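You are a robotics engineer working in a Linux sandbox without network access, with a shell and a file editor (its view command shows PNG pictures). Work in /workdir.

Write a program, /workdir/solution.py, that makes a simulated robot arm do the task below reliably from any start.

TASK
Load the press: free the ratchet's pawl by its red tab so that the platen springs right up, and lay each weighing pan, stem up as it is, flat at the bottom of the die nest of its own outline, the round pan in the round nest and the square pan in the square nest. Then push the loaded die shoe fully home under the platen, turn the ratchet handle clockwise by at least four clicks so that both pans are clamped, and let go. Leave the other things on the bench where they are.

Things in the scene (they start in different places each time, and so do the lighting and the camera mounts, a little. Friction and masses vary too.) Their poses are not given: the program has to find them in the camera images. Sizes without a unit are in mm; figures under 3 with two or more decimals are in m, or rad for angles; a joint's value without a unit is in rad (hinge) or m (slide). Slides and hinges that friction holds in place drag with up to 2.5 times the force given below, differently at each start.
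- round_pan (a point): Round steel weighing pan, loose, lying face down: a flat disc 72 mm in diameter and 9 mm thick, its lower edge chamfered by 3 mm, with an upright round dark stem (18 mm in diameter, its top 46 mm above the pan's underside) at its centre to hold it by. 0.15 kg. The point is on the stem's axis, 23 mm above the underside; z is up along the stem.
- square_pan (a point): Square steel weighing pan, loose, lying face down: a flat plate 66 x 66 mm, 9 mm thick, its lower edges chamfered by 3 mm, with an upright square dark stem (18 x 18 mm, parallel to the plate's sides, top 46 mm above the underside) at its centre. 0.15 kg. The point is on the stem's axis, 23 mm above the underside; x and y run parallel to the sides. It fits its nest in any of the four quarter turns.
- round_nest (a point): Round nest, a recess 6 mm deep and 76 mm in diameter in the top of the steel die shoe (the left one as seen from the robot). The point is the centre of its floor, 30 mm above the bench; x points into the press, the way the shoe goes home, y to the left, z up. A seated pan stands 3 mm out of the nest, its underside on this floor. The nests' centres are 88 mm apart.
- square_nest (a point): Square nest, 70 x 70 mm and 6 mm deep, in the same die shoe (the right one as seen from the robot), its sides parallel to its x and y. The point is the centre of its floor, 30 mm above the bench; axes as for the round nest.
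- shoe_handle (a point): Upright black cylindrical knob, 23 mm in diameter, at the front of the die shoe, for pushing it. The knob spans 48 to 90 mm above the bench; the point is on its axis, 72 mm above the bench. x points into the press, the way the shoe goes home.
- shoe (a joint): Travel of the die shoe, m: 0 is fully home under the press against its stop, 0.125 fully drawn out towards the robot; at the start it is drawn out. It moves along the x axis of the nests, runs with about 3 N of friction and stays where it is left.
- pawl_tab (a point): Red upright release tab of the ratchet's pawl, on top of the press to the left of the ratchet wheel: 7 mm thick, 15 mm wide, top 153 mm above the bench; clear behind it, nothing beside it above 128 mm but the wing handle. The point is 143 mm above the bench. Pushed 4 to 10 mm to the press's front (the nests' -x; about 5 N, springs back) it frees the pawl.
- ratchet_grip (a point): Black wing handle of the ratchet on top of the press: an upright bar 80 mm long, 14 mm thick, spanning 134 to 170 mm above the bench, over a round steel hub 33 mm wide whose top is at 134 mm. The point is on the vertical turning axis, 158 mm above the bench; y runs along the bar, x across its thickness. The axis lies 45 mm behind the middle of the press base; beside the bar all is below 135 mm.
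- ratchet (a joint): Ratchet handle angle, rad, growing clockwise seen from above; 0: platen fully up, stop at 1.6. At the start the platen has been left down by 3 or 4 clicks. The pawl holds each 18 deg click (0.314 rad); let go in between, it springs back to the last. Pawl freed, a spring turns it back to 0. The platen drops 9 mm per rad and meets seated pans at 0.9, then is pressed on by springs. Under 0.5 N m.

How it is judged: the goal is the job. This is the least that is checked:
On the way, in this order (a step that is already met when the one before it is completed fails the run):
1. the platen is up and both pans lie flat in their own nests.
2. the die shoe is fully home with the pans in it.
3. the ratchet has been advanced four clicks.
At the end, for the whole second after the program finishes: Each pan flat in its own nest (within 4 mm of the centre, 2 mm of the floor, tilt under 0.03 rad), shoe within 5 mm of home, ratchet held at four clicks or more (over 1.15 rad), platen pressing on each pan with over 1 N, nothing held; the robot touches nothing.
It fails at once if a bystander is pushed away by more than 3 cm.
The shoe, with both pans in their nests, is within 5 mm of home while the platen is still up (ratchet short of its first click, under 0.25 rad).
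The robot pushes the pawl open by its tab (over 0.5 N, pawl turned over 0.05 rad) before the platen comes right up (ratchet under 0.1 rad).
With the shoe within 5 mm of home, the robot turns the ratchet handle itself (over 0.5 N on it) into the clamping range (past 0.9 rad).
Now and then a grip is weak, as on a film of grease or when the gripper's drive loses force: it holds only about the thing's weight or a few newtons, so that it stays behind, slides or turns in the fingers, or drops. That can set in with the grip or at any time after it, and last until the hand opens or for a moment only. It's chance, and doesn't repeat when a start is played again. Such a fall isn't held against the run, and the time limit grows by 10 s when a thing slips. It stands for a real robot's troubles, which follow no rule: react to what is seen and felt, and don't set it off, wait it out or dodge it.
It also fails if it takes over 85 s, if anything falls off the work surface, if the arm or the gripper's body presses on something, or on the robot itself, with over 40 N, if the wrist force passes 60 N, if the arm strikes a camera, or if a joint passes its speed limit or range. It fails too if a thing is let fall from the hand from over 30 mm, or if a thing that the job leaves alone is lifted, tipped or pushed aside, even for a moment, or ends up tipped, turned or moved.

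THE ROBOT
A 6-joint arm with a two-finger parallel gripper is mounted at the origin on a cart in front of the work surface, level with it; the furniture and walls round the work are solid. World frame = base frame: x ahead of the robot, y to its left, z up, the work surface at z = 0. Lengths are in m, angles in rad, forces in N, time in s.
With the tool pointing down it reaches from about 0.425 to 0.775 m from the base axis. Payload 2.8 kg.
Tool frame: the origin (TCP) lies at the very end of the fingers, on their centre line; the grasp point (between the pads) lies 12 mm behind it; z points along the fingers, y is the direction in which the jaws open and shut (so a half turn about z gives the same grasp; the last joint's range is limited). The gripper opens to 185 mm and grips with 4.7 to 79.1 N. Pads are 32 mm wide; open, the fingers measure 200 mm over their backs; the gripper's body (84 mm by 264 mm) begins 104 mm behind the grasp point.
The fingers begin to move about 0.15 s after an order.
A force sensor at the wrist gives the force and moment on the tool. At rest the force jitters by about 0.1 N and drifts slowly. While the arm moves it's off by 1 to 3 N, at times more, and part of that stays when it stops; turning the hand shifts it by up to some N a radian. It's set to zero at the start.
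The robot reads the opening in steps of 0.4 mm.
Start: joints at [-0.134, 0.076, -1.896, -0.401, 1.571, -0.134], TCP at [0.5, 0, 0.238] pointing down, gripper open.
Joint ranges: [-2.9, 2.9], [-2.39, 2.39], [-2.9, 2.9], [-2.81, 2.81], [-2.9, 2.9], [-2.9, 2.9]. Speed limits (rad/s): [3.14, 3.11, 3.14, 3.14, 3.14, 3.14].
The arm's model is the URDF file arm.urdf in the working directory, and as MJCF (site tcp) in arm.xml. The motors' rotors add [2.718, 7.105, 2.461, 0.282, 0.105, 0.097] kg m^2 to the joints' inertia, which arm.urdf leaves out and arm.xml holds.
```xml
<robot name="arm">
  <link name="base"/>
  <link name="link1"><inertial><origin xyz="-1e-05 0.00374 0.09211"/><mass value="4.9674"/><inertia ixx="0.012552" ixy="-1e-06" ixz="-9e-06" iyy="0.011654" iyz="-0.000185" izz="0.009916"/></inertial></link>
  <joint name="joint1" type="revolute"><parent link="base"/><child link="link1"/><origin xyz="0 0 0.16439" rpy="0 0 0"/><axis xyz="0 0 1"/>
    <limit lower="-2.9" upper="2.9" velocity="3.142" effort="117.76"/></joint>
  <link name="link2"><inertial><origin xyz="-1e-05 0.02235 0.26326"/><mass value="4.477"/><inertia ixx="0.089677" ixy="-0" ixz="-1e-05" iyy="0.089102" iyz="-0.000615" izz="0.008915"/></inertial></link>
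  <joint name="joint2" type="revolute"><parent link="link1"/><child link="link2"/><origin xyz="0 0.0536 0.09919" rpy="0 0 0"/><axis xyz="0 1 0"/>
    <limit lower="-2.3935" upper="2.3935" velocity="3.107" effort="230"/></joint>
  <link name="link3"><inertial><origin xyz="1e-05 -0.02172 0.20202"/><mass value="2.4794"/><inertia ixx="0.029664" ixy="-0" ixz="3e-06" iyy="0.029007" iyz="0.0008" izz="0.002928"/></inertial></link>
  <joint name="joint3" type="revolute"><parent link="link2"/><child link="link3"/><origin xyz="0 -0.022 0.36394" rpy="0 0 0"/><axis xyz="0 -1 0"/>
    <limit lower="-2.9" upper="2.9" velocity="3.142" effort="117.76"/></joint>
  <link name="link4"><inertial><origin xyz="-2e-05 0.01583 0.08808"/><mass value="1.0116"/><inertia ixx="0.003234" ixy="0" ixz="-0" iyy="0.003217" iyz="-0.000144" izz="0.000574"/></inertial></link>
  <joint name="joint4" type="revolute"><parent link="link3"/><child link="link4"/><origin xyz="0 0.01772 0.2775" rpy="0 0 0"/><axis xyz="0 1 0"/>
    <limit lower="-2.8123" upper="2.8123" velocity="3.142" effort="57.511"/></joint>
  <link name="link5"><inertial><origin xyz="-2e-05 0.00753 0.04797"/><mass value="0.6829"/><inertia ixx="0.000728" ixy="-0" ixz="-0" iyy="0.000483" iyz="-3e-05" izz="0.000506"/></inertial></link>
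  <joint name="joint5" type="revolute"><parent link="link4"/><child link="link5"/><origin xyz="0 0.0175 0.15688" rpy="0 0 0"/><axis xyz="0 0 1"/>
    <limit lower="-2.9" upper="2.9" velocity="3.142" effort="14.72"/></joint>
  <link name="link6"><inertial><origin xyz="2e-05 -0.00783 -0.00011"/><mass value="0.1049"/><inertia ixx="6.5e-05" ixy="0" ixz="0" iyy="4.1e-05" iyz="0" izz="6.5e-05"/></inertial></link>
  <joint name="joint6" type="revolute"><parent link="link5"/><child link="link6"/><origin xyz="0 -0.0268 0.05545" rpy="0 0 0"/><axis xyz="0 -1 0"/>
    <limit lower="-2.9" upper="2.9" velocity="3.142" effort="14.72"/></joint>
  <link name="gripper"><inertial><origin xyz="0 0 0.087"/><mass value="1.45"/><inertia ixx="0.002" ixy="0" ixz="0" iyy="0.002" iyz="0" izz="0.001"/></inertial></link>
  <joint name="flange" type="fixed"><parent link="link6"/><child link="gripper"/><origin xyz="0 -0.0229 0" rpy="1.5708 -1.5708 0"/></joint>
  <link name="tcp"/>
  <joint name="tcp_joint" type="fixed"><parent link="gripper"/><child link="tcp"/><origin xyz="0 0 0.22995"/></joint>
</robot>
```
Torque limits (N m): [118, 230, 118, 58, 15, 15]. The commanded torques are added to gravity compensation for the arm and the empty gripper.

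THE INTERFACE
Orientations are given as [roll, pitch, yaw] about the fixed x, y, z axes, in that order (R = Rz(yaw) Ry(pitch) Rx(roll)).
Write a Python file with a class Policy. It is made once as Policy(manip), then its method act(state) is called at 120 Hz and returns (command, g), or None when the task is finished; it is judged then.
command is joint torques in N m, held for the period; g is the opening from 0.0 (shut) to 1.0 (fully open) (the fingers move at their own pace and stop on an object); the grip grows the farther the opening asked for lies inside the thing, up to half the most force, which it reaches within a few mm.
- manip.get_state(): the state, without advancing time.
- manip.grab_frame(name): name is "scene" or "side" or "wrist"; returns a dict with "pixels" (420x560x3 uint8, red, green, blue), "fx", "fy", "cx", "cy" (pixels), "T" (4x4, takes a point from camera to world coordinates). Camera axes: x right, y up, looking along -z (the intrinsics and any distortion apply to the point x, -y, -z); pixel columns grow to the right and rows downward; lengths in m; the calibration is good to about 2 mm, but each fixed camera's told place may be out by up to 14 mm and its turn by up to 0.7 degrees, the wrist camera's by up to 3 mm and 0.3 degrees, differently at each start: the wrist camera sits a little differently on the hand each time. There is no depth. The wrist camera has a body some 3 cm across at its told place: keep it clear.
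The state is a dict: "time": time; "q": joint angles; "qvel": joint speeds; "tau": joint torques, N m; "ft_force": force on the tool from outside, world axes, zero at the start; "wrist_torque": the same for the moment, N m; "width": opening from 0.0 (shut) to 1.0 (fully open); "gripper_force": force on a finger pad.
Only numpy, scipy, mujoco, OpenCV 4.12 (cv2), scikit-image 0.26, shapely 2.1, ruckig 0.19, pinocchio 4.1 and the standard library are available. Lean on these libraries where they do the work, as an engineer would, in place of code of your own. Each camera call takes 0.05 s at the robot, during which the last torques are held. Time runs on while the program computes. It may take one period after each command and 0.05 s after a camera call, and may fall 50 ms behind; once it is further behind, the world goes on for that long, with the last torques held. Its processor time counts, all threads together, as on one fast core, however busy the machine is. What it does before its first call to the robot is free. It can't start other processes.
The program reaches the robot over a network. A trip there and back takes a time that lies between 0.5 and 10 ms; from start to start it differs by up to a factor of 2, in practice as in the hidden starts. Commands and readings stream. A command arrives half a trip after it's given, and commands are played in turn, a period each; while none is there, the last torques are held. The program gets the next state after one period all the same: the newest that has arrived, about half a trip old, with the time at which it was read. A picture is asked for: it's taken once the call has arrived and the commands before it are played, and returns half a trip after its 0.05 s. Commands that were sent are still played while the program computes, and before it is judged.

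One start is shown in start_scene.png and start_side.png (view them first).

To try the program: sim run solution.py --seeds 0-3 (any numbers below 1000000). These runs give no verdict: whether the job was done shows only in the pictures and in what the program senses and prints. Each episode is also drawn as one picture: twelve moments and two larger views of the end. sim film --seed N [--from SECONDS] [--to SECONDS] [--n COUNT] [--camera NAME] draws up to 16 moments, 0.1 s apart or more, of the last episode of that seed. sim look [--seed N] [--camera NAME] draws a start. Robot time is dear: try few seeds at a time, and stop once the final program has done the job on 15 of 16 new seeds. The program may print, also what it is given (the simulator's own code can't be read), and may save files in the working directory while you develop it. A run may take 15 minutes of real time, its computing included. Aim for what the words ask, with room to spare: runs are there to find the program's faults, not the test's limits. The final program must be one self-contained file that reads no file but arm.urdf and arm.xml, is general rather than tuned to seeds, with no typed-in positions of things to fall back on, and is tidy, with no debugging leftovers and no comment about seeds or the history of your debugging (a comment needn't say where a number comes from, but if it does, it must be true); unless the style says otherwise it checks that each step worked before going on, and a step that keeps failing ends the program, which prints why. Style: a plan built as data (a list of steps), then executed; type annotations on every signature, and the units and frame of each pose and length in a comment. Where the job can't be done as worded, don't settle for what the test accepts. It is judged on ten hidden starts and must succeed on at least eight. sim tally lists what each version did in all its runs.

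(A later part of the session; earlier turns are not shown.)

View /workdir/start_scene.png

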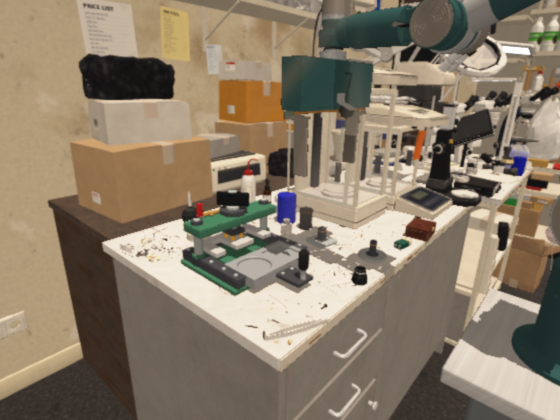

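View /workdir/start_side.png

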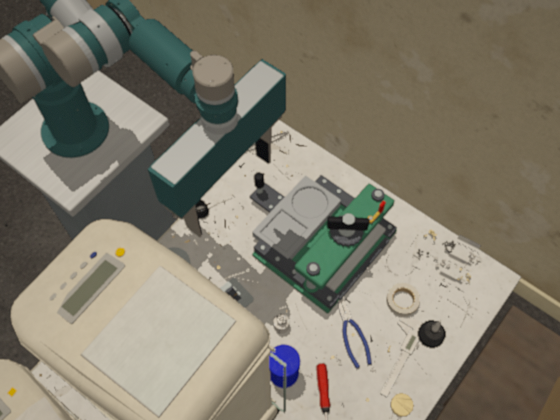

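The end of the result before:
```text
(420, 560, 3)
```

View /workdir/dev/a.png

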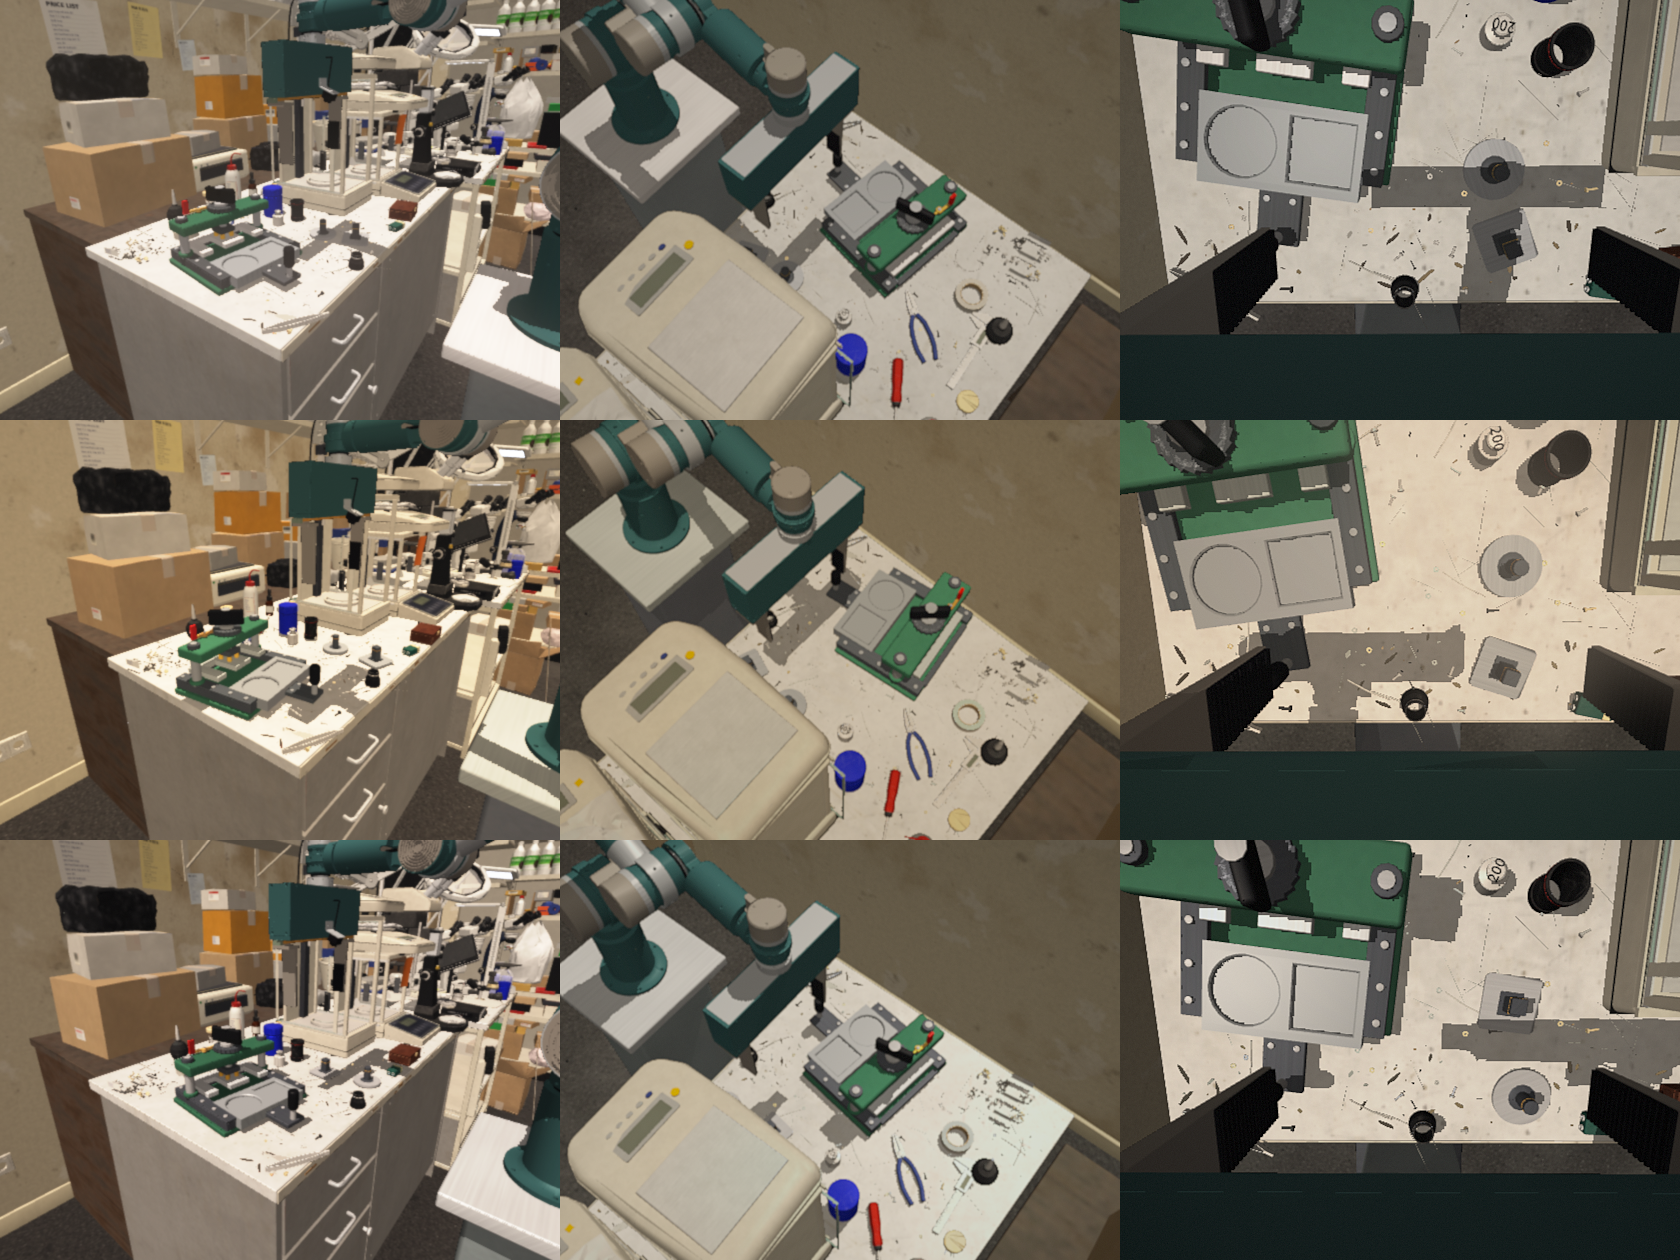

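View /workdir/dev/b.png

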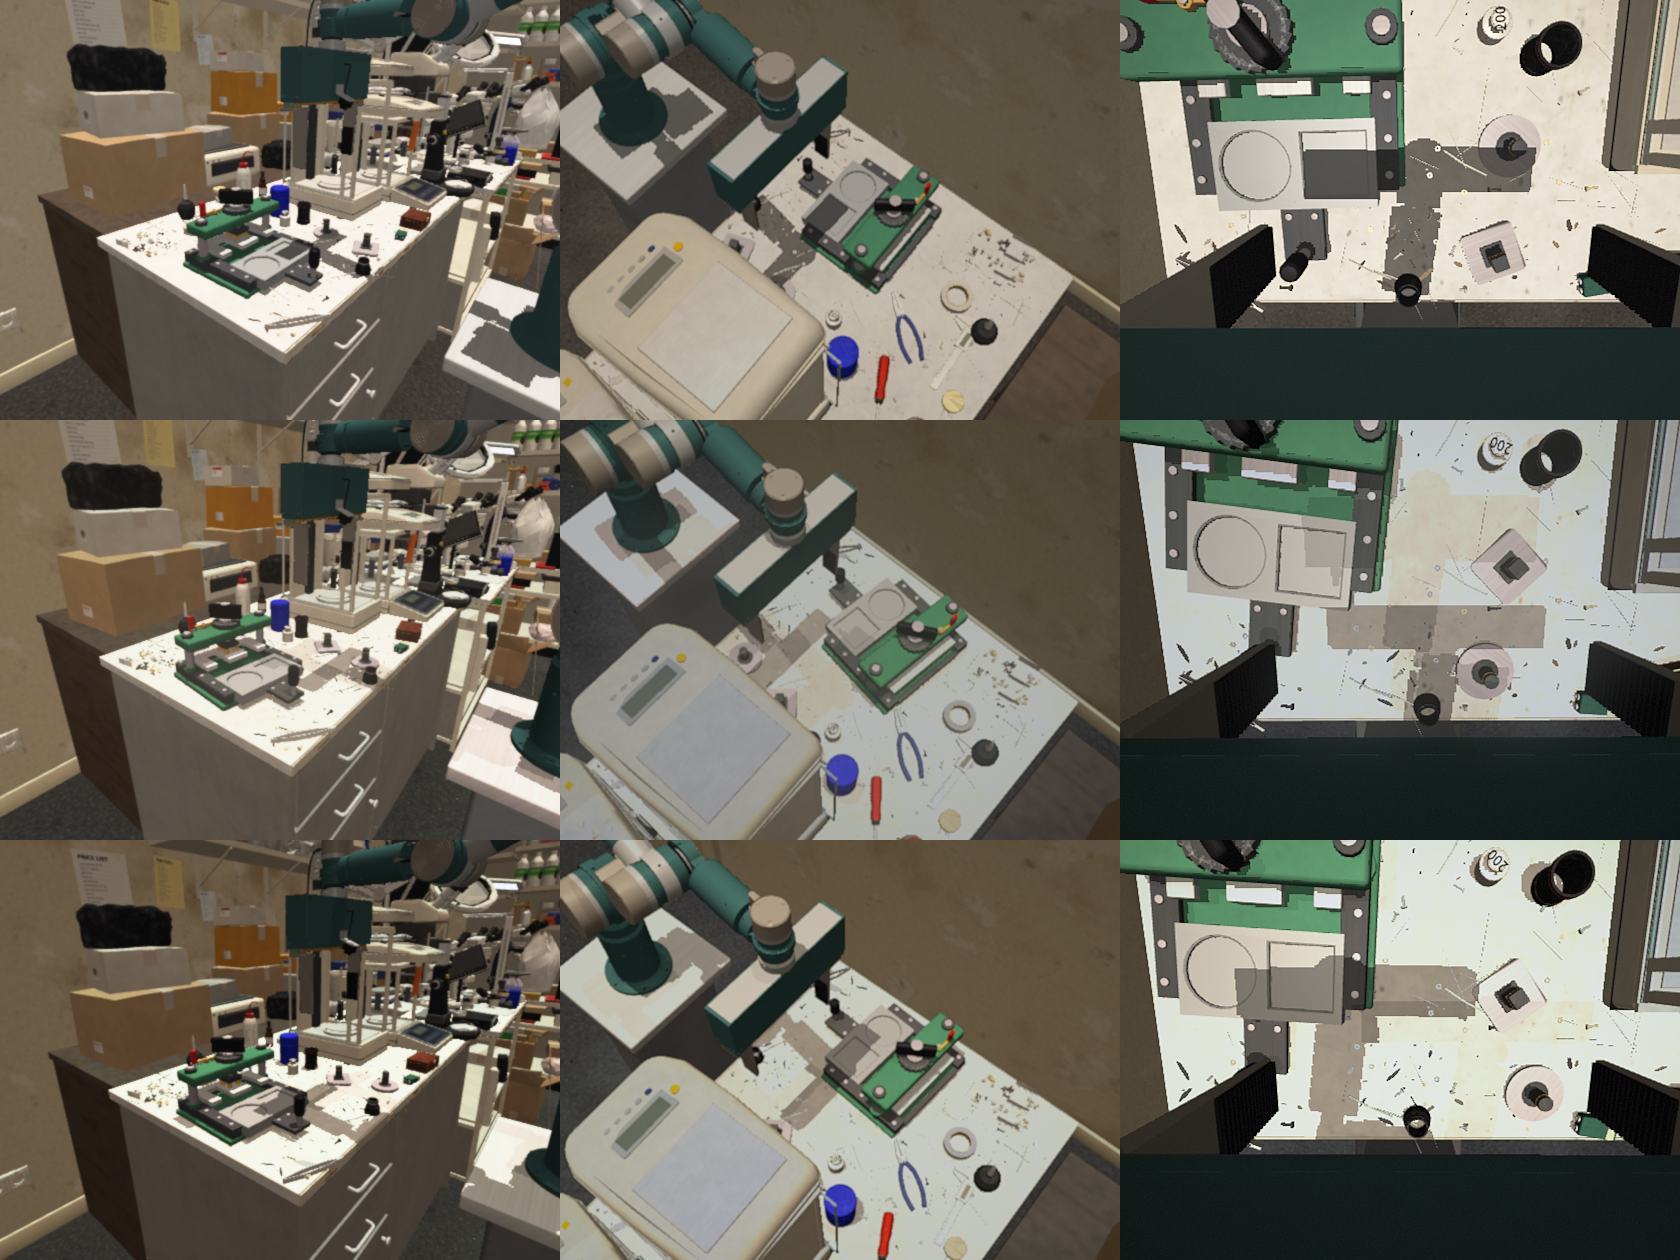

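```bash
cd /workdir; cat > dev/survey.py <<'E'
import numpy as np, mujoco, pickle, os
from scipy.spatial.transform import Rotation as Ro
DT=1/120
def down(yaw): return Ro.from_euler('xyz',[np.pi,0,yaw]).as_matrix()
class Policy:
    def __init__(s,manip):
        s.mp=manip; s.m=mujoco.MjModel.from_xml_path('arm.xml'); s.d=mujoco.MjData(s.m); s.m.opt.gravity[:]=0
        s.st=manip.get_state(); s.q=np.array(s.st['q']); s.v=np.zeros(6); s.a=np.zeros(6); s.I=np.zeros(6); s.g=1.
        s.log=[]; s.fr=[]; s.gen=s.run()
    def fk(s,q):
        s.d.qpos[:]=q; mujoco.mj_kinematics(s.m,s.d); mujoco.mj_comPos(s.m,s.d)
        J=np.zeros((6,6)); mujoco.mj_jacSite(s.m,s.d,J[:3],J[3:],0)
        return s.d.site_xpos[0].copy(), s.d.site_xmat[0].reshape(3,3).copy(),J
    def ik(s,p,R,q):
        q=q.copy()
        for i in range(3):
            a,b,J=s.fk(q); q+=np.linalg.solve(J,np.r_[p-a,Ro.from_matrix(R@b.T).as_rotvec()])
        return q
    def move(s,p,yaw,T):
        p0,R0,_=s.fk(s.q); R1=Ro.from_euler('z',yaw).as_matrix()@s.R0; w=Ro.from_matrix(R1@R0.T).as_rotvec(); n=int(T/DT)
        for i in range(1,n+1):
            u=i/n; u=u**3*(10-15*u+6*u*u)
            q=s.ik(p0+u*(np.array(p)-p0),Ro.from_rotvec(w*u).as_matrix()@R0,s.q)
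            v=(q-s.q)/DT; s.a=(v-s.v)/DT; s.v=v; s.q=q; yield
        s.v=np.zeros(6); s.a=np.zeros(6)
        for i in range(60): yield
    def snap(s,names=('wrist',)):
        for n in names:
            f=s.mp.grab_frame(n); f['name']=n; f['q']=np.array(s.st['q']); f['tcp']=s.fk(f['q'])[:2]; s.fr.append(f)
            for i in range(6): yield
    def run(s):
        s.R0=s.fk(s.q)[1]; print(s.fk(s.q)[:2], s.st)
        yield from s.snap(('wrist','scene','side'))
        print({k:v for k,v in s.fr[0].items() if k!='pixels'})
        for p,y in [((.5,0,.30),0),((.5,.12,.26),0),((.58,.14,.28),0),((.66,.14,.26),0),((.6,.14,.26),1.2),((.6,.14,.26),-1.2),((.46,.12,.19),0),((.45,-.06,.19),0),((.44,-.06,.12),0)]:
            yield from s.move(p,y,1.6 if abs(y)>0 or p[2]==.19 else 1.0); yield from s.snap()
        s.g=0.25
        for i in range(150): yield
        yield from s.snap(('wrist','scene','side'))
        s.g=0
        for i in range(100): yield
        yield from s.snap(('wrist','scene','side'))
        yield from s.move((.44,-.06,.10),0,2)
        pickle.dump((s.fr,s.log),open('dev/survey%d.pkl'%len([f for f in os.listdir('dev') if f.endswith('.pkl')]),'wb'))
    def act(s,st):
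        s.st=st
        try: next(s.gen)
        except StopIteration: return None
        q=np.array(st['q']); v=np.array(st['qvel'])
        s.d.qpos[:]=q; s.d.qvel[:]=s.v; mujoco.mj_forward(s.m,s.d); M=np.zeros((6,6))
        for i in range(6): mujoco.mj_mulM(s.m,s.d,M[i],np.eye(6)[i])
        w=25; e=s.q-q; s.I+=e*DT
        tau=M@(s.a+w*w*(e+4*s.I)+1.6*w*(s.v-v))+s.d.qfrc_bias
        s.log.append(np.r_[st['time'],q,v,s.q,s.v,tau,st['ft_force'],st['wrist_torque'],st['width'],st['gripper_force'],M@s.a+s.d.qfrc_bias,st['tau']])
        return tau,s.g
E
time sim run dev/survey.py --seeds 0; ls dev pics
```

```text
seed 0: ran (23.85 s, 0.07 s of it while the program computed)
  peaks (forces smoothed over 0.04 s; joint_speed as a share of its limit): {'wrist_N': 1.58, 'joint_speed': 0.9}
  printed:
    (array([4.99530491e-01, 8.26949034e-05, 2.37727703e-01]), array([[ 9.99998259e-01,  6.48330562e-06, -1.86594260e-03],
           [ 6.96745824e-06, -9.99999966e-01,  2.59461737e-04],
           [-1.86594086e-03, -2.59474286e-04, -9.99998225e-01]])) {'time': 0.0, 'q': array([-0.13400629,  0.07674092, -1.89643607, -0.40049727,  1.57080052,
           -0.13401669]), 'qvel': array([ 1.30621646e-03, -7.55189302e-04, -2.63913299e-03, -1.09681242e-03,
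           -2.17250232e-03, -8.52944699e-05]), 'tau': array([ 2.02318220e-02, -2.04908024e+01,  1.80665876e+01, -5.41015472e+00,
           -6.60374753e-03,  9.92603709e-03]), 'ft_force': array([0., 0., 0.]), 'wrist_torque': array([-8.55757320e-05, -1.20407789e-03,  7.28359237e-04]), 'gripper_force': 0.0, 'width': 0.9996315960559107}
    {'fx': 370.5492722819525, 'fy': 370.5492722819525, 'cx': 282.93411687799244, 'cy': 210.81105451764495, 'T': array([[-1.50459793e-04,  9.77412275e-01,  2.11341484e-01,
             5.67252901e-01],
           [-9.99999924e-01, -7.09729920e-05, -3.83691389e-04,
             1.72467668e-02],
           [-3.60025136e-04, -2.11341526e-01,  9.77412211e-01,
             4.47737560e-01],
           [ 0.00000000e+00,  0.00000000e+00,  0.00000000e+00,
             1.00000000e+00]]), 'name': 'wrist', 'q': array([-0.13400629,  0.07674092, -1.89643607, -0.40049727,  1.57080052,
           -0.13401669]), 'tcp': (array([4.99530491e-01, 8.26949034e-05, 2.37727703e-01]), array([[ 9.99998259e-01,  6.48330562e-06, -1.86594260e-03],
           [ 6.96745824e-06, -9.99999966e-01,  2.59461737e-04],
           [-1.86594086e-03, -2.59474286e-04, -9.99998225e-01]]))}
seed 0 drawn, picture: /workdir/pics/film_1_0.png
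1 run
dev:
a.png
b.png
survey.py
survey0.pkl

pics:
film_1_0.png
look_1.png
look_10.png
look_11.png
look_12.png
look_13.png
look_14.png
look_15.png
look_16.png
look_17.png
look_18.png
look_2.png
look_3.png
look_4.png
look_5.png
look_6.png
look_7.png
look_8.png
look_9.png

real	0m38.358s
user	0m0.046s
sys	0m0.008s
```

```bash
cd /workdir; python -c "import matplotlib; print(matplotlib.__version__)"; cat > dev/v.py <<'E'
import pickle,cv2,numpy as np
np.set_printoptions(precision=4,suppress=True,linewidth=170)
fr,log=pickle.load(open('dev/survey0.pkl','rb')); L=np.array(log)
W=[f for f in fr if f['name']=='wrist']
I=[f['pixels'][...,::-1] for f in W]
cv2.imwrite('dev/a.png',np.vstack([np.hstack(I[i:i+3]) for i in (0,3,6,9)]))
for f in W[:4]:
    T=np.eye(4);T[:3,3],T[:3,:3]=f['tcp']; print(np.linalg.inv(T)@f['T'])
for f in fr[1:3]: print({k:v for k,v in f.items() if k not in('pixels','tcp')})
for r in L[::24]: print('%.2f'%r[0],(r[13:19]-r[1:7]).round(4)*1000, (r[25:31]-r[39:45]).round(1), r[31:34].round(1), r[37:39])
E
python dev/v.py
```

View /workdir/dev/a.png

View /workdir/pics/film_1_0.png

```text
[[-0.0002  0.9778  0.2095  0.0673]
 [ 1.      0.0001  0.0001 -0.0172]
 [ 0.0001  0.2095 -0.9778 -0.2101]
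 [ 0.      0.      0.      1.    ]]
[[-0.0002  0.9778  0.2095  0.0673]
 [ 1.      0.0001  0.0001 -0.0172]
 [ 0.0001  0.2095 -0.9778 -0.2101]
 [ 0.      0.      0.      1.    ]]
[[-0.0002  0.9778  0.2095  0.0673]
 [ 1.      0.0001  0.0001 -0.0172]
 [ 0.0001  0.2095 -0.9778 -0.2101]
 [ 0.      0.      0.      1.    ]]
[[-0.0002  0.9778  0.2095  0.0673]
 [ 1.      0.0001  0.0001 -0.0172]
 [ 0.0001  0.2095 -0.9778 -0.2101]
 [ 0.      0.      0.      1.    ]]
{'fx': 354.7514014943732, 'fy': 354.7514014943732, 'cx': 287.026152886384, 'cy': 206.851742154769, 'T': array([[-0.8053,  0.188 , -0.5623,  0.0635],
       [-0.5924, -0.2951,  0.7497,  0.662 ],
       [-0.025 ,  0.9368,  0.349 ,  0.4088],
       [ 0.    ,  0.    ,  0.    ,  1.    ]]), 'name': 'scene', 'q': array([-0.134 ,  0.0768, -1.8964, -0.4005,  1.5708, -0.134 ])}
{'fx': 666.4096391079534, 'fy': 666.4096391079534, 'cx': 275.7505061710071, 'cy': 214.18867120824297, 'T': array([[ 0.7642, -0.5696,  0.3026,  0.9362],
       [ 0.6448,  0.6835, -0.342 , -0.4001],
       [-0.012 ,  0.4565,  0.8897,  1.2845],
       [ 0.    ,  0.    ,  0.    ,  1.    ]]), 'name': 'side', 'q': array([-0.134 ,  0.0767, -1.8965, -0.4005,  1.5708, -0.134 ])}
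0.00 [0. 0. 0. 0. 0. 0.] [-0.2  0.2  0.3 -0.   0.   0. ] [0. 0. 0.] [0.9996 0.    ]
0.38 [ 0.  -0.1  0.3  0.4  0.  -0. ] [ 0.2 -2.6  2.3  0.1  0.  -0. ] [-0.  -0.   0.1] [0.9996 0.    ]
0.57 [-0.  -1.5  3.4 12.5 -0.  -0. ] [  0.2 -10.2   7.9   3.2  -0.   -0. ] [-0.9  0.8 -1.5] [0.9996 0.    ]
0.78 [-0.  -0.4  1.5  5.7 -0.  -0. ] [  0.1 -10.4   8.1   3.2  -0.    0. ] [-1.4  0.3  0.4] [0.9996 0.    ]
0.97 [-0.  -0.   0.1  1.3 -0.  -0.1] [  0.2 -10.3   7.7   3.1   0.   -0. ] [-1.  -0.3 -0.4] [0.9996 0.    ]
1.18 [-0.   0.  -0.4 -0.9  0.  -0.1] [ -0.  -10.    7.2   2.8   0.   -0. ] [ 0.  -0.4  0.2] [0.9996 0.    ]
1.38 [-0.1 -0.  -0.2 -1.1 -0.  -0.1] [-0.1 -9.8  6.6  2.6 -0.  -0. ] [ 0.2 -0.  -0.2] [0.9996 0.    ]
1.57 [-0.1 -0.  -0.2 -1.1 -0.  -0. ] [-0.2 -9.5  6.2  2.4 -0.  -0. ] [ 0.1  0.1 -0.1] [0.9996 0.    ]
1.77 [-0.  -0.  -0.2 -1.1 -0.  -0. ] [-0.5 -9.9  6.3  2.2 -0.  -0. ] [0.  0.3 0.1] [0.9996 0.    ]
2.04 [ 2.   0.2 -1.6 -2.7  0.   2.5] [ 8.  -5.8 -1.   1.7  0.2  0.4] [ 0.4 -1.5 -0.3] [0.9996 0.    ]
2.24 [  1.6   3.   -5.4 -20.8   0.1   8.9] [ 5.6 11.8 -7.4 -3.5  0.2  0.8] [-0.1 -1.5  0.3] [0.9996 0.    ]
2.44 [ 0.4  1.3 -1.9 -9.5  0.2  3.4] [ 6.1 10.4 -6.8 -3.1  0.2  0.8] [-0.1  1.2 -1.4] [0.9996 0.    ]
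2.64 [-0.2  0.3 -0.4 -2.5  0.4  0.4] [ 5.6  9.7 -6.8 -2.9  0.2  0.8] [-0.   0.8 -0.7] [0.9996 0.    ]
2.84 [-0.3 -0.  -0.   0.   0.4 -0.9] [ 5.6  9.7 -6.6 -2.7  0.3  0.7] [ 0.1  0.7 -0.5] [0.9996 0.    ]
3.04 [-0.1  0.1  0.1  0.3  0.4 -0.8] [ 4.9 10.7 -6.3 -2.7  0.3  0.7] [-0.1  0.  -0.1] [0.9996 0.    ]
3.24 [-0.1  0.1  0.1  0.2  0.5 -0.8] [ 4.9 10.3 -6.3 -2.6  0.3  0.7] [-0.1  0.  -0.1] [0.9996 0.    ]
3.44 [-0.1 -0.1  0.1  0.3  0.5 -0.8] [ 4.8  9.6 -6.5 -2.6  0.3  0.6] [ 0.1  0.  -0.2] [0.9996 0.    ]
3.70 [ 0.1  0.7  6.3  4.   0.4 -0.1] [ 5.  11.1 10.1 -2.   0.4  0.7] [-1.3 -0.4 -1.3] [0.9996 0.    ]
3.90 [-0.1  0.1  5.2 20.4  0.5  1.2] [ 4.8 11.4  9.2  3.3  0.4  0.7] [ 0.  -0.8 -0.8] [0.9996 0.    ]
4.10 [-0.1 -0.2  1.9  8.6  0.5  0.1] [ 5.1 12.5  9.4  3.   0.4  0.7] [ 0.4 -0.4 -0.1] [0.9996 0.    ]
4.30 [-0.2 -0.4 -0.2  2.   0.5  0. ] [ 4.8 11.8  8.1  2.8  0.4  0.7] [0.9 0.  0.4] [0.9996 0.    ]
4.50 [-0.1 -0.2 -0.6 -0.4  0.5 -0.1] [ 4.9 11.   7.4  2.6  0.5  0.7] [0.3 0.3 0.1] [0.9996 0.    ]
4.70 [-0.1 -0.1 -0.5 -0.5  0.5 -0.1] [4.8 9.8 5.8 2.7 0.5 0.7] [-0.2  0.2 -0.1] [0.9996 0.    ]
4.90 [-0.1 -0.1 -0.5 -0.5  0.5 -0.1] [4.6 9.9 5.2 2.6 0.5 0.7] [-0.   0.2 -0.1] [0.9996 0.    ]
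5.16 [-0.1 -0.1 -0.5 -0.5  0.5 -0.1] [4.4 9.2 4.6 2.5 0.6 0.7] [-0.3 -0.  -0.1] [0.9996 0.    ]
5.36 [-1.1  0.5  1.3  0.6  0.5 -1.2] [-1.1 12.   7.5  2.8  0.4  0.6] [-1.   0.2  0.6] [0.9996 0.    ]
5.56 [-2.2  0.2  1.   1.   0.5 -5.4] [-4.9 12.2  9.3  2.7  0.4  0.1] [-0.1  0.3  1.4] [0.9996 0.    ]
5.76 [ -0.7  -0.1   0.3   0.4   0.5 -10.8] [-5.3 13.4  9.1  2.8  0.4 -0.6] [ 0.4 -0.9  0.5] [0.9996 0.    ]
5.96 [-0.2 -0.4 -0.7 -0.4  0.5 -7.6] [-4.6 11.7  8.   2.7  0.4 -0.7] [1.1 0.5 0.1] [0.9996 0.    ]
6.16 [-0.1 -0.1 -0.6 -0.6  0.5 -2.3] [-5.  10.   6.5  2.7  0.5 -0.7] [-0.1  0.3  0. ] [0.9996 0.    ]
6.36 [-0.1 -0.1 -0.5 -0.6  0.5 -0.7] [-5.3  9.1  5.8  2.6  0.5 -0.7] [-0.1  0.2 -0.3] [0.9996 0.    ]
6.56 [ 0.1 -0.1 -0.6 -0.6  0.5 -0.3] [-4.8  9.5  4.6  2.6  0.5 -0.7] [-0.2  0.1 -0.3] [0.9996 0.    ]
6.83 [ 0.1 -0.2 -0.7 -0.6  0.5 -0.8] [-4.2  8.8  3.1  2.5  0.6 -0.9] [ 0.   0.3 -0. ] [0.9996 0.    ]
7.03 [ 0.4 -3.3 -6.2 -4.3  0.4 -1.6] [ -1.8 -13.1  -7.5   1.    0.6  -0.9] [ 0.4 -0.3  0.4] [0.9996 0.    ]
7.22 [  1.7  -1.1  -3.9 -16.1   0.1  -2.8] [  4.5 -11.2  -7.6  -3.5   0.8  -1.1] [ 0.   0.5 -1. ] [0.9996 0.    ]
7.42 [ 1.3 -0.3 -1.5 -7.7 -0.3 -2.4] [  5.  -11.1  -8.1  -2.8   0.8  -1.2] [-1.3  1.1  0.7] [0.9996 0.    ]
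7.62 [ 0.5 -0.  -0.4 -2.4 -0.8 -1. ] [  5.4 -13.   -7.8  -2.9   0.7  -1.2] [-1.1  0.3 -0.9] [0.9996 0.    ]
7.83 [ 0.2  0.1  0.1 -0.5 -1.2  1. ] [  4.6 -12.2  -7.6  -2.8   0.6  -1.1] [ 0.   1.  -0.9] [0.9996 0.    ]
8.03 [ 0.1  0.1  0.3  0.1 -1.4  2.5] [  4.8 -11.3  -6.8  -2.9   0.5  -0.9] [-0.6 -0.  -0.8] [0.9996 0.    ]
8.22 [ 0.   0.1  0.3  0.3 -1.5  2.8] [  5.1 -10.9  -6.8  -2.7   0.4  -0.8] [-0.8  0.3  0.6] [0.9996 0.    ]
8.43 [ 0.1  0.   0.2  0.2 -1.5  2.1] [ 5.4 -9.6 -6.4 -2.7  0.3 -0.6] [-0.5 -0.2  0.2] [0.9996 0.    ]
8.62 [ 0.1  0.   0.2  0.2 -1.5  2.1] [  4.9 -10.1  -5.8  -2.7   0.2  -0.5] [-0.5 -0.3  0.1] [0.9996 0.    ]
8.82 [ 0.1  0.   0.2  0.2 -1.5  2.1] [  5.1 -10.   -5.6  -2.7   0.1  -0.4] [-0.6 -0.2  0.1] [0.9996 0.    ]
9.08 [-0.   0.   0.2  0.2 -1.5  8.8] [ 4.8 -9.9 -5.4 -2.7 -0.   0.8] [-0.9 -0.2  0.2] [0.9996 0.    ]
9.28 [-0.1  0.1  0.5  0.5 -1.4 15.6] [ 4.  -9.6 -4.1 -2.6 -0.1  1.1] [-0.2 -0.4 -0.1] [0.9996 0.    ]
9.48 [-0.4  0.3  1.1  1.3 -0.9  9.3] [ 2.8 -7.2 -2.  -2.3 -0.2  1.5] [-1.  -0.2  1.1] [0.9996 0.    ]
9.68 [-0.8  0.4  1.4  1.7 -0.   5.5] [ 0.7 -5.3 -0.3 -2.1 -0.2  1.7] [ 1.  -0.4  0.8] [0.9996 0.    ]
9.88 [-1.2  0.1  0.8  1.1  1.   1.4] [-2.4 -6.2 -0.3 -2.1 -0.1  1.6] [-0.5 -0.5 -0.3] [0.9996 0.    ]
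10.08 [-1.5 -0.3 -0.4 -0.3  1.6 -2.7] [-6.1 -8.7 -1.9 -2.3 -0.1  1.4] [ 0.9  0.7 -0.1] [0.9996 0.    ]
10.28 [-0.6 -0.5 -1.4 -1.4  1.8 -5.5] [-5.  -9.5 -4.8 -2.4  0.   1. ] [-0.1 -0.9 -0.1] [0.9996 0.    ]
10.48 [-0.3 -0.3 -1.7 -1.8  1.9 -5.3] [ -5.6 -11.6  -7.2  -2.7   0.1   0.8] [ 0.8 -0.2  0. ] [0.9996 0.    ]
10.68 [-0.1  0.  -0.7 -1.8  1.9 -4.2] [-4.9 -9.3 -6.7 -3.   0.3  0.5] [ 0.7 -0.2  0.3] [0.9996 0.    ]
10.88 [-0.   0.1 -0.1  0.1  1.9 -4.2] [-4.8 -9.  -6.1 -2.8  0.4  0.3] [ 0.5 -0.1  0.3] [0.9996 0.    ]
11.08 [-0.   0.1 -0.   0.1  1.9 -4.2] [-4.8 -8.6 -6.6 -2.7  0.5  0.1] [ 0.4 -0.4 -0.1] [0.9996 0.    ]
11.34 [ -0.   -0.3  -0.6  -0.7   1.9 -12.9] [ -5.  -10.3  -7.5  -2.7   0.6  -1. ] [ 0.6 -0.1 -0. ] [0.9996 0.    ]
11.54 [-0.1 -0.3 -0.9 -0.8  1.8 -9.4] [-5.  -9.7 -9.2 -2.9  0.8 -1. ] [ 1.  -1.4 -1.4] [0.9996 0.    ]
11.74 [-0.1 -0.2 -0.9 -1.3  1.7 -5. ] [ -5.2 -11.9  -9.9  -3.2   0.9  -1.1] [ 1.7 -2.9  0.5] [0.9996 0.    ]
11.94 [-0.1 -0.  -0.4 -0.8  1.5 -2.5] [ -5.3 -12.6 -10.4  -3.2   0.9  -1.2] [ 2.3 -0.9 -0.1] [0.9996 0.    ]
12.14 [-0.   0.1  0.2 -0.1 -0.7 -0.2] [ -4.8 -12.6  -9.9  -3.1   0.8  -1.1] [ 1.  -0.6 -0.8] [0.9996 0.    ]
12.34 [-0.   0.3  0.7  0.7 -1.1  1.7] [ -5.  -10.7  -8.9  -3.    0.7  -1. ] [-0.   0.9  0.3] [0.9996 0.    ]
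12.54 [-0.   0.2  0.9  1.2 -1.3  2.9] [-4.9 -9.  -7.7 -2.8  0.6 -0.8] [-0.2  0.9  0.1] [0.9996 0.    ]
12.74 [-0.   0.1  0.6  1.1 -1.4  2.3] [ -4.8 -10.7  -6.7  -2.7   0.5  -0.7] [0.  0.  0.2] [0.9996 0.    ]
12.94 [-0.   0.1  0.6  1.  -1.4  2.1] [-5.1 -9.5 -5.7 -2.6  0.4 -0.6] [0.1 0.2 0.1] [0.9996 0.    ]
13.14 [-0.   0.1  0.6  1.  -1.4  2.1] [-5.4 -8.9 -4.7 -2.4  0.3 -0.5] [0.3 0.2 0.1] [0.9996 0.    ]
13.41 [-0.   0.1  0.6  1.  -1.4  2.1] [-5.2 -9.  -4.5 -2.2  0.2 -0.4] [ 0.1 -0.  -0. ] [0.9996 0.    ]
13.61 [-0.1 -0.3 -0.8  0.7 -1.4 -3.7] [ -5.2 -10.6  -7.   -2.    0.1  -0.8] [ 0.   1.1 -0.2] [0.9996 0.    ]
13.81 [-0.2 -0.1 -0.5 -0.7 -1.5 -2.7] [-5.8 -9.3 -7.  -2.3  0.  -0.8] [-1.  -0.   0.3] [0.9996 0.    ]
14.01 [-0.2  0.  -0.4 -2.4 -1.6 -1.5] [-6.1 -9.2 -7.  -3.1 -0.1 -0.9] [-0.6  0.4  1.4] [0.9996 0.    ]
14.21 [ 0.   0.1  0.1 -0.3 -1.7 -0.7] [-6.1 -9.2 -6.7 -2.6 -0.2 -0.9] [0.9 0.3 0.6] [0.9996 0.    ]
14.41 [ 0.1  0.1  0.1  0.  -1.9  0.1] [-6.1 -8.7 -6.5 -2.7 -0.4 -0.8] [ 1.2 -0.9 -0.3] [0.9996 0.    ]
14.61 [ 0.4  0.9  1.1 -0.  -2.   0.7] [-5.5 -0.4 -2.9 -2.8 -0.5 -0.8] [ 0.1 -0.9  0.4] [0.9996 0.    ]
14.81 [ 0.5  2.7  3.4  0.1 -2.1  1. ] [-5.6 10.2  4.7 -3.2 -0.6 -0.7] [0.3 0.1 0.7] [0.9996 0.    ]
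15.01 [ 0.2  1.   3.1  2.5 -2.1  0.7] [-4.8  9.5  6.2 -2.5 -0.8 -0.7] [-0.3 -0.1  0.1] [0.9996 0.    ]
15.21 [ 0.2  0.3  1.2  2.5 -2.1  0.7] [-4.5  9.5  6.4 -2.  -0.9 -0.6] [-0.2  0.1  0.1] [0.9996 0.    ]
15.41 [ 0.2  0.2  0.5  2.5 -0.7  0.7] [-4.5 10.8  6.3 -1.4 -0.8 -0.6] [ 0.  -0.3  0.5] [0.9996 0.    ]
15.67 [ 0.2 -0.1  0.   1.9  0.1  0.7] [-3.7 11.6  4.6 -1.3 -0.8 -0.6] [ 0.1  0.1 -0.1] [0.9996 0.    ]
15.87 [-0.5  0.1 -6.  -8.8  0.1  0. ] [-5.9 10.8 -7.7 -3.2 -0.8 -0.6] [0.6 0.8 0.2] [0.9996 0.    ]
16.07 [-0.1  0.2 -2.3 -4.5  0.1 -1.9] [-4.8 11.3 -7.9 -3.5 -0.8 -0.8] [ 0.9 -0.6  0.5] [0.9996 0.    ]
16.27 [-0.1 -0.1 -0.4 -1.   0.1 -0.1] [-5.  11.  -7.5 -3.3 -0.8 -0.7] [ 0.3 -0.7 -0.4] [0.9996 0.    ]
16.47 [-0.  -0.3  0.3  1.5  0.1  0.1] [-4.7 10.5 -7.2 -2.9 -0.8 -0.7] [-0.4 -0.  -0.2] [0.9996 0.    ]
16.67 [-0.   0.   0.3  1.6  0.1  0. ] [-4.7  9.9 -6.4 -2.5 -0.8 -0.7] [0.1 0.2 0.1] [0.9996 0.    ]
16.87 [-0.  -0.1  0.3  1.6  0.1  0.1] [-4.9  9.3 -6.1 -2.3 -0.8 -0.7] [0.2 0.2 0.1] [0.9996 0.    ]
17.07 [-0.  -0.1  0.3  1.6  0.1  0.1] [-5.   8.9 -5.9 -1.9 -0.8 -0.7] [ 0.1 -0.  -0. ] [0.9996 0.    ]
17.32 [-0.  -0.1  0.3  1.6  0.1  0. ] [-5.1  8.3 -5.5 -1.7 -0.8 -0.7] [ 0.1  0.1 -0.2] [0.9996 0.    ]
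17.52 [-0.  -0.2  0.3  1.6  0.1  0. ] [-5.   8.2 -5.4 -1.4 -0.8 -0.7] [-0.   0.2  0.2] [0.8968 0.    ]
17.73 [-0.  -0.2  0.3  1.6  0.1  0.1] [-4.9  7.2 -4.6 -1.2 -0.8 -0.7] [-0.1  0.2 -0.1] [0.6953 0.    ]
17.93 [-0.  -0.1  0.3  1.6  0.1  0.1] [-5.3  6.9 -4.7 -0.9 -0.8 -0.7] [0.  0.2 0.1] [0.4918 0.    ]
18.12 [-0.  -0.2  0.3  1.6  0.1  0.1] [-5.3  7.  -4.5 -0.6 -0.8 -0.7] [0.1 0.2 0.1] [0.2902 0.    ]
18.32 [-0.  -0.2  0.3  1.6  0.1  0.1] [-5.1  6.1 -4.2 -0.3 -0.8 -0.7] [0.1 0.  0.1] [0.2499 0.    ]
18.59 [-0.  -0.2  0.3  1.6  0.1  0.1] [-5.1  6.5 -3.8 -0.  -0.8 -0.7] [0.  0.1 0.3] [0.2499 0.    ]
18.91 [-0.  -0.1  0.3  1.6  0.1  0. ] [-5.3  5.3 -3.7  0.2 -0.8 -0.7] [0.2 0.1 0.1] [0.2499 0.    ]
19.11 [-0.  -0.1  0.3  1.6  0.1  0. ] [-5.2  5.4 -3.6  0.5 -0.7 -0.7] [ 0.1 -0.   0.2] [0.1471 0.    ]
19.31 [-0.  -0.2  0.3  1.6  0.1  0.1] [-5.2  4.1 -2.8  0.8 -0.7 -0.7] [0.2 0.1 0.1] [0.006 0.   ]
19.51 [-0.  -0.1  0.3  1.6  0.1  0. ] [-5.7  4.  -2.8  1.1 -0.7 -0.7] [ 0.1 -0.   0.1] [0.002 0.   ]
19.83 [-0.  -0.2  0.3  1.6  0.1  0. ] [-5.2  3.3 -2.6  1.4 -0.7 -0.7] [0.2 0.2 0.1] [0.002 0.   ]
20.09 [-0.  -0.   0.2  1.4  0.1  0.1] [-5.2  4.2 -2.8  1.6 -0.7 -0.7] [0.1 0.1 0.1] [0.002 0.   ]
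20.29 [ 0.2  1.  -1.  -1.7  0.1  0.1] [-4.8  9.5 -6.1  0.9 -0.7 -0.7] [0.2 0.1 0.4] [0.002 0.   ]
20.49 [ 0.2  0.6 -1.7 -9.9  0.1  0.1] [-4.5  9.6 -6.6 -2.6 -0.7 -0.7] [-0.4 -0.   0.1] [0.002 0.   ]
20.69 [ 0.2  0.3 -0.9 -8.   0.1  0. ] [-3.6 10.  -6.7 -2.7 -0.6 -0.7] [ 0.6  0.2 -0. ] [0.002 0.   ]
20.89 [ 0.2  0.1 -0.3 -2.6  0.1  0. ] [-3.9 11.2 -6.8 -2.7 -0.7 -0.7] [ 0.1 -0.4  0. ] [0.002 0.   ]
21.09 [ 0.2 -0.  -0.1 -0.7  0.1  0.1] [-3.3  9.9 -6.6 -2.8 -0.6 -0.7] [ 0.3  0.  -0. ] [0.002 0.   ]
21.29 [ 0.2  0.  -0.  -0.2  0.1  0.1] [-2.9 10.3 -6.6 -2.7 -0.6 -0.7] [ 0.   0.7 -0.2] [0.002 0.   ]
21.49 [ 0.2 -0.1  0.1  0.1  0.1  0. ] [-2.6  9.9 -6.4 -2.7 -0.6 -0.7] [-0.3  0.3 -0.1] [0.002 0.   ]
21.69 [ 0.2 -0.   0.1  0.2  0.1  0. ] [-2.2  9.5 -6.3 -2.7 -0.6 -0.6] [-0.1  0.4  0.1] [0.002 0.   ]
21.89 [ 0.2 -0.   0.   0.2  0.1  0. ] [-2.  10.2 -5.9 -2.8 -0.6 -0.6] [0.1 0.2 0. ] [0.002 0.   ]
22.09 [ 0.2 -0.   0.1  0.1  0.1  0. ] [-1.4  9.4 -6.5 -2.7 -0.6 -0.7] [0.  0.3 0.2] [0.002 0.   ]
22.29 [ 0.2 -0.   0.1  0.1  0.1  0. ] [-0.9  8.9 -6.2 -2.7 -0.5 -0.6] [ 0.   0.1 -0.1] [0.002 0.   ]
Traceback (most recent call last):
  File "<string>", line 1, in <module>
    import matplotlib; print(matplotlib.__version__)
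    ^^^^^^^^^^^^^^^^^
ModuleNotFoundError: No module named 'matplotlib'
```

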